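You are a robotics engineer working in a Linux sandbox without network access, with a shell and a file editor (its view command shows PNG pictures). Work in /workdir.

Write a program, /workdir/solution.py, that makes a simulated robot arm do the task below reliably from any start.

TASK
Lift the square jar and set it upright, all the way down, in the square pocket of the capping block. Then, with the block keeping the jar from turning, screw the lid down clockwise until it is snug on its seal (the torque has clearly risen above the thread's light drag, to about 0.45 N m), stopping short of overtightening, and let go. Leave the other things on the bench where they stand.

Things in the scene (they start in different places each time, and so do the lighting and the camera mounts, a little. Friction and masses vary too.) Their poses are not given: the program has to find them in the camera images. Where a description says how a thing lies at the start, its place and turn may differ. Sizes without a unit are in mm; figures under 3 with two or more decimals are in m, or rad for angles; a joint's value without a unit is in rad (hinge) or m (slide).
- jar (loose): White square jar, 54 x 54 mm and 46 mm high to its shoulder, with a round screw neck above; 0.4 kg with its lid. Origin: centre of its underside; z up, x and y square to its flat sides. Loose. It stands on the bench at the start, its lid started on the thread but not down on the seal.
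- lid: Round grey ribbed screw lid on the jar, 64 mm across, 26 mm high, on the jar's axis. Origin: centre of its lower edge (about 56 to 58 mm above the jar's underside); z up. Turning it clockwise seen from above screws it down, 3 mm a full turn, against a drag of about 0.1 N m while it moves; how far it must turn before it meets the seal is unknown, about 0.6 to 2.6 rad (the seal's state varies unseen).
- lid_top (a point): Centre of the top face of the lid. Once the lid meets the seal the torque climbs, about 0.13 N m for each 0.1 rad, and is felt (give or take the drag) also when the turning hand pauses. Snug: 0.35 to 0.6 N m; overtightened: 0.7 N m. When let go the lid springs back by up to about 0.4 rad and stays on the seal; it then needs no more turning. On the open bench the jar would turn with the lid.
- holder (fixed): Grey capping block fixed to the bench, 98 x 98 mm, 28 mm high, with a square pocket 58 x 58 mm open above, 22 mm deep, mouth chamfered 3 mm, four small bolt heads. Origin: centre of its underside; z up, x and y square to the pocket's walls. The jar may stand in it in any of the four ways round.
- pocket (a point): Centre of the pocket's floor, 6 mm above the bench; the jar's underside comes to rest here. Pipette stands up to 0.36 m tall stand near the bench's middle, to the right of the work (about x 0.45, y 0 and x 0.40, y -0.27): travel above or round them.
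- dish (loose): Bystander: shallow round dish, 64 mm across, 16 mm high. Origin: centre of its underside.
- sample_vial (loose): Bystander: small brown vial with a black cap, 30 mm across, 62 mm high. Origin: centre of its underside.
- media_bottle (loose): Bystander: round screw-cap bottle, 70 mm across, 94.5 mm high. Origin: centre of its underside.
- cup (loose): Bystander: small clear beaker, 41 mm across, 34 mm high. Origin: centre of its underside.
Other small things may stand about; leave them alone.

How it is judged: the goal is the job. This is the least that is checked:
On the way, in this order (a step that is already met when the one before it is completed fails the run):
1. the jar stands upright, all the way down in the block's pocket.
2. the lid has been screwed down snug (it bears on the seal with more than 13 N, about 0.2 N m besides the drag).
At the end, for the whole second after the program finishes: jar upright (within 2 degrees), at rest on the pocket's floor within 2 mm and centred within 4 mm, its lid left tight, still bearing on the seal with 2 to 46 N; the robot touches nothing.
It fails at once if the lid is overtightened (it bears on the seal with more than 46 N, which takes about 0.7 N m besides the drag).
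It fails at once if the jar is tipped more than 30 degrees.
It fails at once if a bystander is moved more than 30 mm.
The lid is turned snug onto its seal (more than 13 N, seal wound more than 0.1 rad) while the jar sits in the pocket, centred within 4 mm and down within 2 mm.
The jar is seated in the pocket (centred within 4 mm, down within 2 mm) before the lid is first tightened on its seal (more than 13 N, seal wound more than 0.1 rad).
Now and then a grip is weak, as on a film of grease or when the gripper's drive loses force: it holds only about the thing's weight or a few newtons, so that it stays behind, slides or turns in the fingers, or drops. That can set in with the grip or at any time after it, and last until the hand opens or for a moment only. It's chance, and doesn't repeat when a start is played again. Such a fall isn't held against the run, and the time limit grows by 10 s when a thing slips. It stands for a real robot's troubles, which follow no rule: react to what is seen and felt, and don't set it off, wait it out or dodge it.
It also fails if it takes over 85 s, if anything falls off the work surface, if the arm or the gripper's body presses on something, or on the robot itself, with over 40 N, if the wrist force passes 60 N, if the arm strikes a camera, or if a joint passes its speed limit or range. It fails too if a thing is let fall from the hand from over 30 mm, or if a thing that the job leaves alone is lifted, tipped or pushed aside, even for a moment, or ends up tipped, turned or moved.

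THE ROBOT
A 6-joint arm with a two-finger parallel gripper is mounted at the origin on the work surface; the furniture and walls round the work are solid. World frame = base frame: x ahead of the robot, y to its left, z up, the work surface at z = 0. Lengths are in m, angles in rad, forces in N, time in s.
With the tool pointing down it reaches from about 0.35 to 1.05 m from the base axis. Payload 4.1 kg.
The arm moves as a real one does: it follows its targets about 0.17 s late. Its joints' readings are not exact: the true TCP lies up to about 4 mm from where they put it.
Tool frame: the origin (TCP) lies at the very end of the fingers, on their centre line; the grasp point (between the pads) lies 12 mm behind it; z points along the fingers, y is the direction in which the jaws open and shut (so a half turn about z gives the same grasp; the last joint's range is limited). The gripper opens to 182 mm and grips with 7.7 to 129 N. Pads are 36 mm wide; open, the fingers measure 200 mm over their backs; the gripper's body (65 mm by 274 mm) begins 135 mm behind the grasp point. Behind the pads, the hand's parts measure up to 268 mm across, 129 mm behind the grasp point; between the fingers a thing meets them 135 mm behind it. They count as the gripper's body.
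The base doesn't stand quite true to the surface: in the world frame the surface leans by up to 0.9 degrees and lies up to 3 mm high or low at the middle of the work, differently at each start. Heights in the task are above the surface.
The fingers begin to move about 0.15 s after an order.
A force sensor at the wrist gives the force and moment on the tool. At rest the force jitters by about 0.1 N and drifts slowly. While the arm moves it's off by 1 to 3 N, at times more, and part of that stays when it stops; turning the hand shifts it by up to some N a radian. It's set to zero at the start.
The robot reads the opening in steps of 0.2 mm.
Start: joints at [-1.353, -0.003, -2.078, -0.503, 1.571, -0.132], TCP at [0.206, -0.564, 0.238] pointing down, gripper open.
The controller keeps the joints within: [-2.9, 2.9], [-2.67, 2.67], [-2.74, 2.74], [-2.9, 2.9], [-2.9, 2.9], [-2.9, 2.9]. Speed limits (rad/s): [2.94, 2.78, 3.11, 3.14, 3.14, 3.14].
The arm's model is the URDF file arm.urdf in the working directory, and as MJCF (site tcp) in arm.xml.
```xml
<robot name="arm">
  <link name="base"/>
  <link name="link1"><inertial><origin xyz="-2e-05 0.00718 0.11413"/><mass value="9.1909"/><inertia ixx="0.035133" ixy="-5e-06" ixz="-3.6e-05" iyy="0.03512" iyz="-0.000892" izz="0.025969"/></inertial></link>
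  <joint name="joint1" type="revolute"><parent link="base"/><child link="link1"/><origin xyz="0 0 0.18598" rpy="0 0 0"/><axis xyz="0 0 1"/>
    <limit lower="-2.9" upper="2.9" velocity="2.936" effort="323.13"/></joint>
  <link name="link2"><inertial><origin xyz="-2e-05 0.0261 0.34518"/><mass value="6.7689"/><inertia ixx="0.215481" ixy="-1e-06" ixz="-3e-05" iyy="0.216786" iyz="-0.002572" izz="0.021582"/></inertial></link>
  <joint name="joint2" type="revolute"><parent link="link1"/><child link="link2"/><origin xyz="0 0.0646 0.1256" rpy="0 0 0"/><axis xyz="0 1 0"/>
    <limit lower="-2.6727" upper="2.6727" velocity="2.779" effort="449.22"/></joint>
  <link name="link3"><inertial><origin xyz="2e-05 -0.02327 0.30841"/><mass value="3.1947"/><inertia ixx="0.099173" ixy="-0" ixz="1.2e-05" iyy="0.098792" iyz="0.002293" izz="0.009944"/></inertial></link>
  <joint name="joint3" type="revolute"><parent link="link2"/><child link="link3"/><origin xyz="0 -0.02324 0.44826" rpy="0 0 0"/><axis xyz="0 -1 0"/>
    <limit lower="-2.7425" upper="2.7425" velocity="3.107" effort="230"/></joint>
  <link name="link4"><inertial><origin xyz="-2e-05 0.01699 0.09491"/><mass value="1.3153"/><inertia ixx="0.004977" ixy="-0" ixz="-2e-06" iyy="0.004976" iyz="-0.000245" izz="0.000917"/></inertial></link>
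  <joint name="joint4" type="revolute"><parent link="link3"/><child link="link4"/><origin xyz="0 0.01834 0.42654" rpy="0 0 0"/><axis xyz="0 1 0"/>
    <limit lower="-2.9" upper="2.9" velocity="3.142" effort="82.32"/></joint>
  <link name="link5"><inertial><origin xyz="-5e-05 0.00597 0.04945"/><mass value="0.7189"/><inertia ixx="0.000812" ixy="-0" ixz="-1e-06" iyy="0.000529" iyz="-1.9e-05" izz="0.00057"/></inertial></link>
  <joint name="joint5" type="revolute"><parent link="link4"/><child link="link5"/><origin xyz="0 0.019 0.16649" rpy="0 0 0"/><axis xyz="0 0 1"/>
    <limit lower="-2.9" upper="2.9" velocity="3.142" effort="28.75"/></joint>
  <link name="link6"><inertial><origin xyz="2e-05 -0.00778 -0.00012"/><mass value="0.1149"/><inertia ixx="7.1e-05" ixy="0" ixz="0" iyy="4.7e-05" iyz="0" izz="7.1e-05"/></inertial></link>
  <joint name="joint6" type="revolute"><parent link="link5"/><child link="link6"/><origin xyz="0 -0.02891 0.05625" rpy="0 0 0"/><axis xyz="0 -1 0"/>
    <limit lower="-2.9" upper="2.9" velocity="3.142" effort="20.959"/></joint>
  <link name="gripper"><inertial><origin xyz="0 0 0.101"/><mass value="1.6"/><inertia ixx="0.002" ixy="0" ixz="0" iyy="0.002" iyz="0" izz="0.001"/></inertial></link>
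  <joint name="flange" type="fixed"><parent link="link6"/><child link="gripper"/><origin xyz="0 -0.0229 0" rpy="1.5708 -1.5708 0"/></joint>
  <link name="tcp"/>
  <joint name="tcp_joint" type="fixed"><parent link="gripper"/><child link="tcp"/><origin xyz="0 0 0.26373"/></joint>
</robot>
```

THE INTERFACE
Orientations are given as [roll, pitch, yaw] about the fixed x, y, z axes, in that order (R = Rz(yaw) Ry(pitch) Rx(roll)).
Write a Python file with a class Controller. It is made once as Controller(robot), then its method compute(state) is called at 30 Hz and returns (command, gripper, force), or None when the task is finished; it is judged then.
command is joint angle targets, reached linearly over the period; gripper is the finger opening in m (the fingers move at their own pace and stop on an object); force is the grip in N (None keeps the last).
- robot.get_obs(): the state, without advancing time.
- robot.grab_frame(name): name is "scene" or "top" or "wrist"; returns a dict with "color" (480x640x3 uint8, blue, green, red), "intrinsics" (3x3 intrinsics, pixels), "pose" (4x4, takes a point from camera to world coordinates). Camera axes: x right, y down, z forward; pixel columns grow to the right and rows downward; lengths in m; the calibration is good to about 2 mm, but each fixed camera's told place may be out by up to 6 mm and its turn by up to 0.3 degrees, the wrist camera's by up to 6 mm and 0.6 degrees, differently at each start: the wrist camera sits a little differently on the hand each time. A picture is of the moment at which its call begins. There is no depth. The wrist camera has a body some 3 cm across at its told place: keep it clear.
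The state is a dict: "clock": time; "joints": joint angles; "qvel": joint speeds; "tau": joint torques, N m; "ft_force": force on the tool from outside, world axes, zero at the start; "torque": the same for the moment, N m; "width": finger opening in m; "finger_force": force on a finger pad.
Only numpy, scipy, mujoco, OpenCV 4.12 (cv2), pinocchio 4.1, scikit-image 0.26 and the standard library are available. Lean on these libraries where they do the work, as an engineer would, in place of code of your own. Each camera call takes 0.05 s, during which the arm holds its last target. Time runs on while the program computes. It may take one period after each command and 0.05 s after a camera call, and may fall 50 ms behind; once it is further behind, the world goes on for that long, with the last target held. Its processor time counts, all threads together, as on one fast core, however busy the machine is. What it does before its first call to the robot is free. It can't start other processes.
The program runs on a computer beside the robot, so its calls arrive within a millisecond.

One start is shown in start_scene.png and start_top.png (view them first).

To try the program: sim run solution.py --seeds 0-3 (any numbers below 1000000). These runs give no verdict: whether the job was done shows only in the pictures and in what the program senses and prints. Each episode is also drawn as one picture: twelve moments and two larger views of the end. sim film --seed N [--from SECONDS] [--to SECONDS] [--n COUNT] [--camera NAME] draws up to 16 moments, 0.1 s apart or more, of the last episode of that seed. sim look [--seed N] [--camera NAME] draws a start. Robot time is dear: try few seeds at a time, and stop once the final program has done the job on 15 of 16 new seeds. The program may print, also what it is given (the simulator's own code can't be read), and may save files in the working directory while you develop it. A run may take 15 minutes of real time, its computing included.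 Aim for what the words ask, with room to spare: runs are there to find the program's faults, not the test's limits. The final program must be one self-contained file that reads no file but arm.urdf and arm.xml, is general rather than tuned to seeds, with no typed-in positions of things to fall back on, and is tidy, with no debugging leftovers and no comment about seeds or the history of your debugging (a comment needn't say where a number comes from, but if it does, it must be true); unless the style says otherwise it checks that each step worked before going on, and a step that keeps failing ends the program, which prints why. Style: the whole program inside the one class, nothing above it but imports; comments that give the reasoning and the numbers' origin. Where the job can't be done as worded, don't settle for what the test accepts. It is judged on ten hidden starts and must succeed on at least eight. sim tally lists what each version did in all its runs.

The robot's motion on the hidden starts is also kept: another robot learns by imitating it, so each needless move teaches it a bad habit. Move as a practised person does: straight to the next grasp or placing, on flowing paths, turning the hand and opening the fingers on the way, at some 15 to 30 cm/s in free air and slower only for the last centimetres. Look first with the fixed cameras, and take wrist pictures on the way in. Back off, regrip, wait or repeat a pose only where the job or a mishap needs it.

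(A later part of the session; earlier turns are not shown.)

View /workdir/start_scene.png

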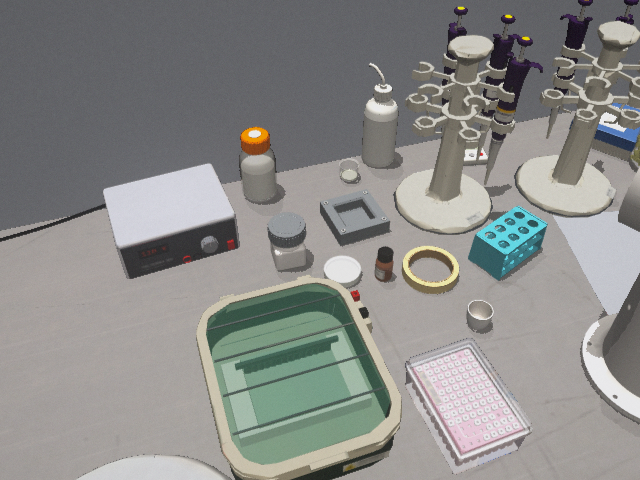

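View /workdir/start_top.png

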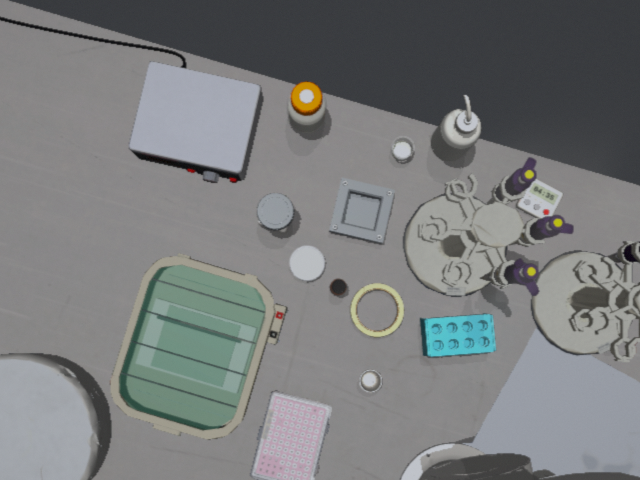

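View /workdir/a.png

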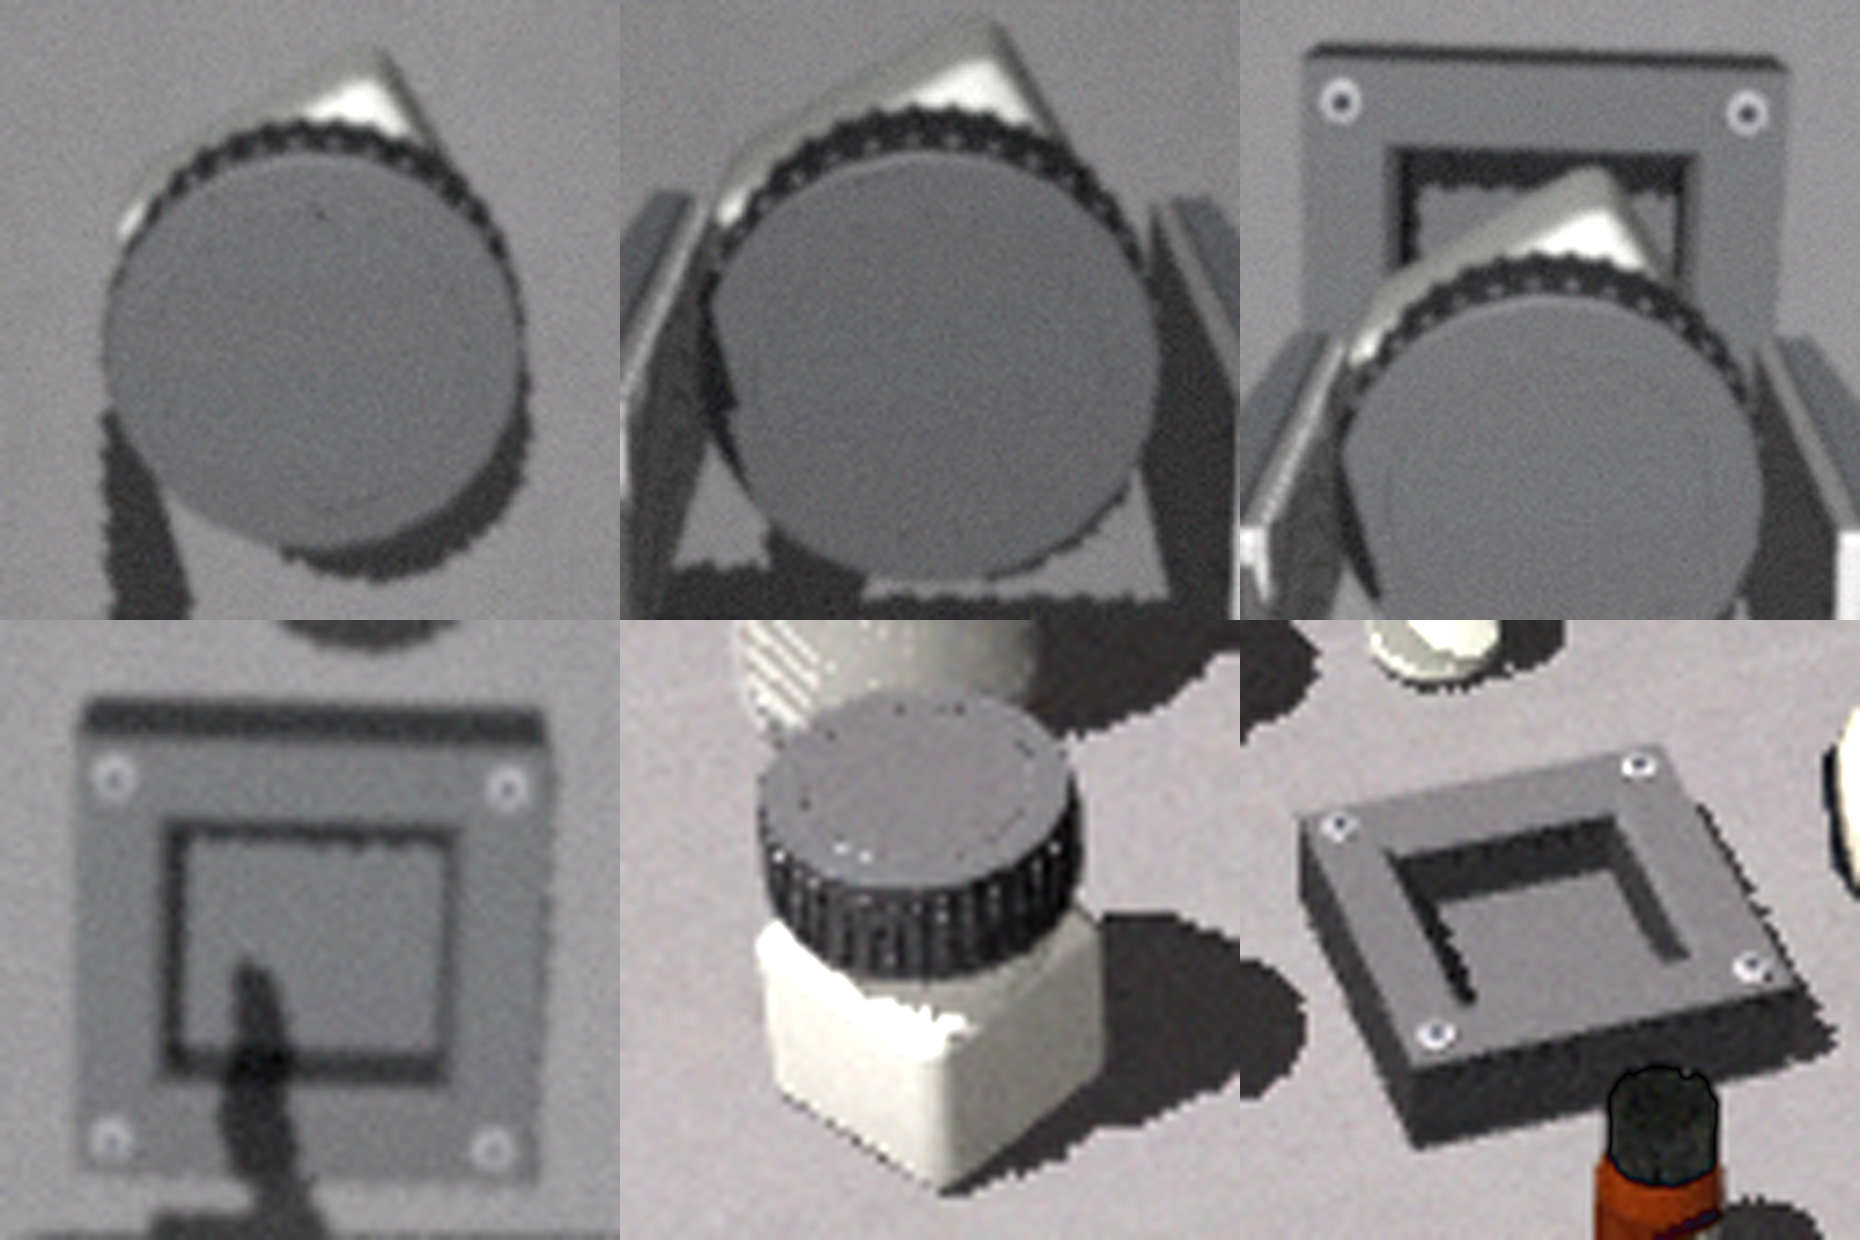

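```bash
cd /workdir; grep -q "def _snap_to_edges" solution.py || cat >> solution.py <<'E'

    @staticmethod
    def _snap_to_edges(image, pixels, normals, reach):
        """Move each pixel along its normal to the strongest edge within `reach`."""
        steps = np.arange(-reach - 1, reach + 1.1, 0.5)
        at = (pixels[:, None] + normals[:, None] * steps).astype(np.complex64)
        profile = cv2.remap(image, at.real.copy(), at.imag.copy(), cv2.INTER_LINEAR)
        slope = np.linalg.norm(profile[:, 2:] - profile[:, :-2], axis=2)
        k = slope[:, 1:-1].argmax(axis=1) + 1
        a, b, c = (slope[np.arange(len(k)), k + i] for i in (-1, 0, 1))
        vertex = np.clip(0.5 * (a - c) / np.minimum(a - 2 * b + c, -1e-6), -1, 1)
        return pixels + normals * (steps[k + 1] + 0.5 * vertex)
E
OMP_NUM_THREADS=1 python3 off.py
```

View /workdir/a.png

```text
0 0.23s [0.6   0.194] [0.468 0.417] [(0.72, 1.0, 71, 28), (0.59, 1.023, 6, 16)] pick 1.99 place 2.01 room 2.20 0.048
1 0.22s [0.46  0.282] [0.538 0.157] [(0.69, 0.983, 50, 35), (0.64, 1.007, 53, 10)] pick 0.46 place 1.44 room 3.16 0.048
2 0.23s [0.504 0.172] [0.545 0.302] [(0.49, 0.997, 21, 36), (0.64, 1.014, 57, 8)] pick 2.44 place 1.88 room 1.24 0.048
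3 0.21s [0.5   0.298] [0.564 0.177] [(0.47, 1.021, 47, 28), (0.75, 0.98, 41, 35)] pick 1.42 place 0.77 room 3.12 0.048
4 0.21s [0.486 0.158] [0.512 0.32 ] [(0.65, 1.005, 55, 31), (0.67, 1.029, 35, 12)] pick 1.51 place 1.77 room 0.88 0.048
5 0.22s [0.454 0.336] [0.624 0.171] [(0.69, 0.971, 24, 30), (0.59, 1.013, 23, 42)] pick 1.45 place 0.85 room 3.10 0.048
6 0.22s [0.48  0.196] [0.483 0.401] [(0.73, 1.007, 58, 35), (0.66, 0.978, 52, 24)] pick 3.13 place 2.08 room 1.40 0.048
7 0.22s [0.468 0.344] [0.502 0.217] [(0.67, 0.997, 7, 26), (0.64, 1.01, 16, 16)] pick 1.12 place 0.87 room 3.12 0.048
8 0.23s [0.518 0.218] [0.463 0.353] [(0.52, 1.011, 71, 41), (0.79, 0.98, 72, 21)] pick 1.69 place 2.19 room 1.86 0.048
9 0.22s [0.464 0.276] [0.556 0.171] [(0.48, 0.997, 6, 27), (0.8, 0.978, 18, 18)] pick 0.49 place 0.75 room 3.10 0.048
10 0.21s [0.6   0.188] [0.458 0.272] [(0.67, 0.995, 0, 33), (0.68, 0.975, 6, 10)] pick 2.26 place 1.91 room 2.06 0.048
The fingers' edges are unclear; using the wrist camera's told pose
11 0.22s [0.534 0.158] [0.44  0.277] [(0.71, 0.992, 54, 45), (0.78, 1.002, 58, 9)] pick 1.54 place 1.70 room 1.24 0.048
12 0.20s [0.45  0.296] [0.547 0.226] [(0.77, 1.018, 23, 24), (0.6, 1.022, 2, 25)] pick 1.09 place 0.79 room 3.10 0.048
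13 0.19s [0.47  0.352] [0.497 0.214] [(0.72, 0.998, 57, 35), (0.65, 0.975, 64, 12)] pick 0.55 place 0.88 room 3.12 0.048
14 0.21s [0.48  0.342] [0.538 0.176] [(0.61, 1.002, 52, 36), (0.71, 1.017, 50, 31)] pick 1.45 place 0.84 room 3.10 0.048
15 0.20s [0.54 0.2 ] [0.585 0.31 ] [(0.64, 0.988, 83, 33), (0.72, 0.973, 84, 36)] pick 2.26 place 2.01 room 1.74 0.048
16 0.22s [0.522 0.29 ] [0.477 0.167] [(0.64, 0.996, 89, 24), (0.64, 1.018, 27, 11)] pick 1.36 place 0.73 room 3.10 0.048
17 0.21s [0.59 0.17] [0.456 0.372] [(0.78, 1.006, 35, 20), (0.65, 1.009, 24, 8)] pick 0.85 place 1.74 room 1.74 0.048
18 0.19s [0.454 0.344] [0.534 0.224] [(0.57, 1.007, 28, 34), (0.54, 1.017, 19, 25)] pick 1.51 place 0.88 room 3.12 0.048
19 0.20s [0.474 0.346] [0.568 0.249] [(0.71, 1.003, 37, 31), (0.63, 1.016, 34, 37)] pick 0.16 place 0.87 room 3.12 0.048
20 0.22s [0.47  0.318] [0.546 0.202] [(0.56, 1.02, 1, 42), (0.69, 1.008, 13, 23)] pick 0.88 place 0.81 room 3.10 0.048
21 0.23s [0.494 0.192] [0.529 0.302] [(0.76, 0.998, 51, 19), (0.66, 1.017, 80, 16)] pick 2.29 place 2.08 room 1.48 0.048
22 0.22s [0.45  0.286] [0.532 0.185] [(0.59, 0.986, 52, 32), (0.68, 1.015, 53, 24)] pick 0.40 place 1.17 room 3.16 0.048
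23 0.21s [0.506 0.166] [0.364 0.239] [None, (0.94, 0.972, 74, 4)] pick 1.78 place 1.81 room 1.16 0.082
24 0.20s [0.514 0.306] [0.435 0.19 ] [(0.68, 0.999, 69, 37), (0.77, 0.974, 77, 15)] pick 0.97 place 1.25 room 3.16 0.048
25 0.19s [0.506 0.156] [0.516 0.286] [(0.7, 0.99, 11, 43), (0.64, 0.998, 11, 15)] pick 1.99 place 1.71 room 0.98 0.048
26 0.20s [0.502 0.18 ] [0.465 0.359] [(0.68, 0.985, 74, 50), (0.64, 0.975, 72, 23)] pick 1.48 place 1.95 room 1.34 0.048
27 0.21s [0.49  0.412] [0.455 0.208] [(0.55, 1.0, 44, 26), (0.66, 0.979, 19, 6)] pick 1.75 place 2.45 room 3.16 0.048
28 0.20s [0.606 0.166] [0.446 0.374] [(0.7, 0.999, 73, 31), (0.66, 0.976, 68, 23)] pick 0.19 place 1.74 room 1.86 0.048
29 0.20s [0.486 0.156] [0.492 0.297] [(0.59, 1.012, 18, 28), (0.55, 1.017, 85, 15)] pick 1.84 place 1.75 room 0.84 0.048
30 0.20s [0.482 0.194] [0.47  0.348] [(0.6, 1.006, 69, 50), (0.56, 1.011, 70, 10)] pick 1.69 place 2.12 room 1.46 0.048
31 0.20s [0.528 0.276] [0.639 0.192] [(0.68, 0.989, 72, 15), (0.76, 0.981, 47, 10)] pick 0.40 place 1.15 room 3.16 0.048
32 0.20s [0.45  0.318] [0.549 0.236] [(0.63, 1.013, 89, 31), (0.64, 1.024, 2, 27)] pick 1.33 place 1.15 room 3.16 0.048
33 0.19s [0.54  0.304] [0.631 0.167] [(0.44, 0.984, 64, 24), (0.68, 1.003, 72, 11)] pick 0.55 place 0.76 room 3.12 0.16
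34 0.20s [0.59  0.156] [0.467 0.359] [(0.75, 0.996, 51, 35), (0.62, 0.973, 44, 20)] pick 0.82 place 1.64 room 1.60 0.048
35 0.22s [0.474 0.32 ] [0.45  0.178] [(0.61, 1.001, 29, 45), (0.71, 1.013, 31, 12)] pick 1.06 place 0.81 room 3.10 0.048
 ** On entry to DLASCL parameter number  4 had an illegal value
 ** On entry to DLASCL parameter number  4 had an illegal value
 ** On entry to ZLASCL parameter number  4 had an illegal value
 ** On entry to DLASCL parameter number  5 had an illegal value
 ** On entry to ZLASCL parameter number  4 had an illegal value
numpy/lib/_polynomial_impl.py:674: RuntimeWarning: divide by zero encountered in divide
  lhs /= scale
Traceback (most recent call last):
  File "/workdir/off.py", line 28, in <module>
    c.robot.d['wrist']=f;c.state=f['st'];t=time.time();F=c._wrist_frame(k>12);ok=c._see_block(F);t1=time.time()
                                                                                 ~~~~~~~~~~~~^^^
  File "/workdir/solution.py", line 638, in _see_block
    zoom, centre = np.polyfit(corners, seen, 1)
                   ~~~~~~~~~~^^^^^^^^^^^^^^^^^^
numpy.linalg.LinAlgError: SVD did not converge in Linear Least Squares
```

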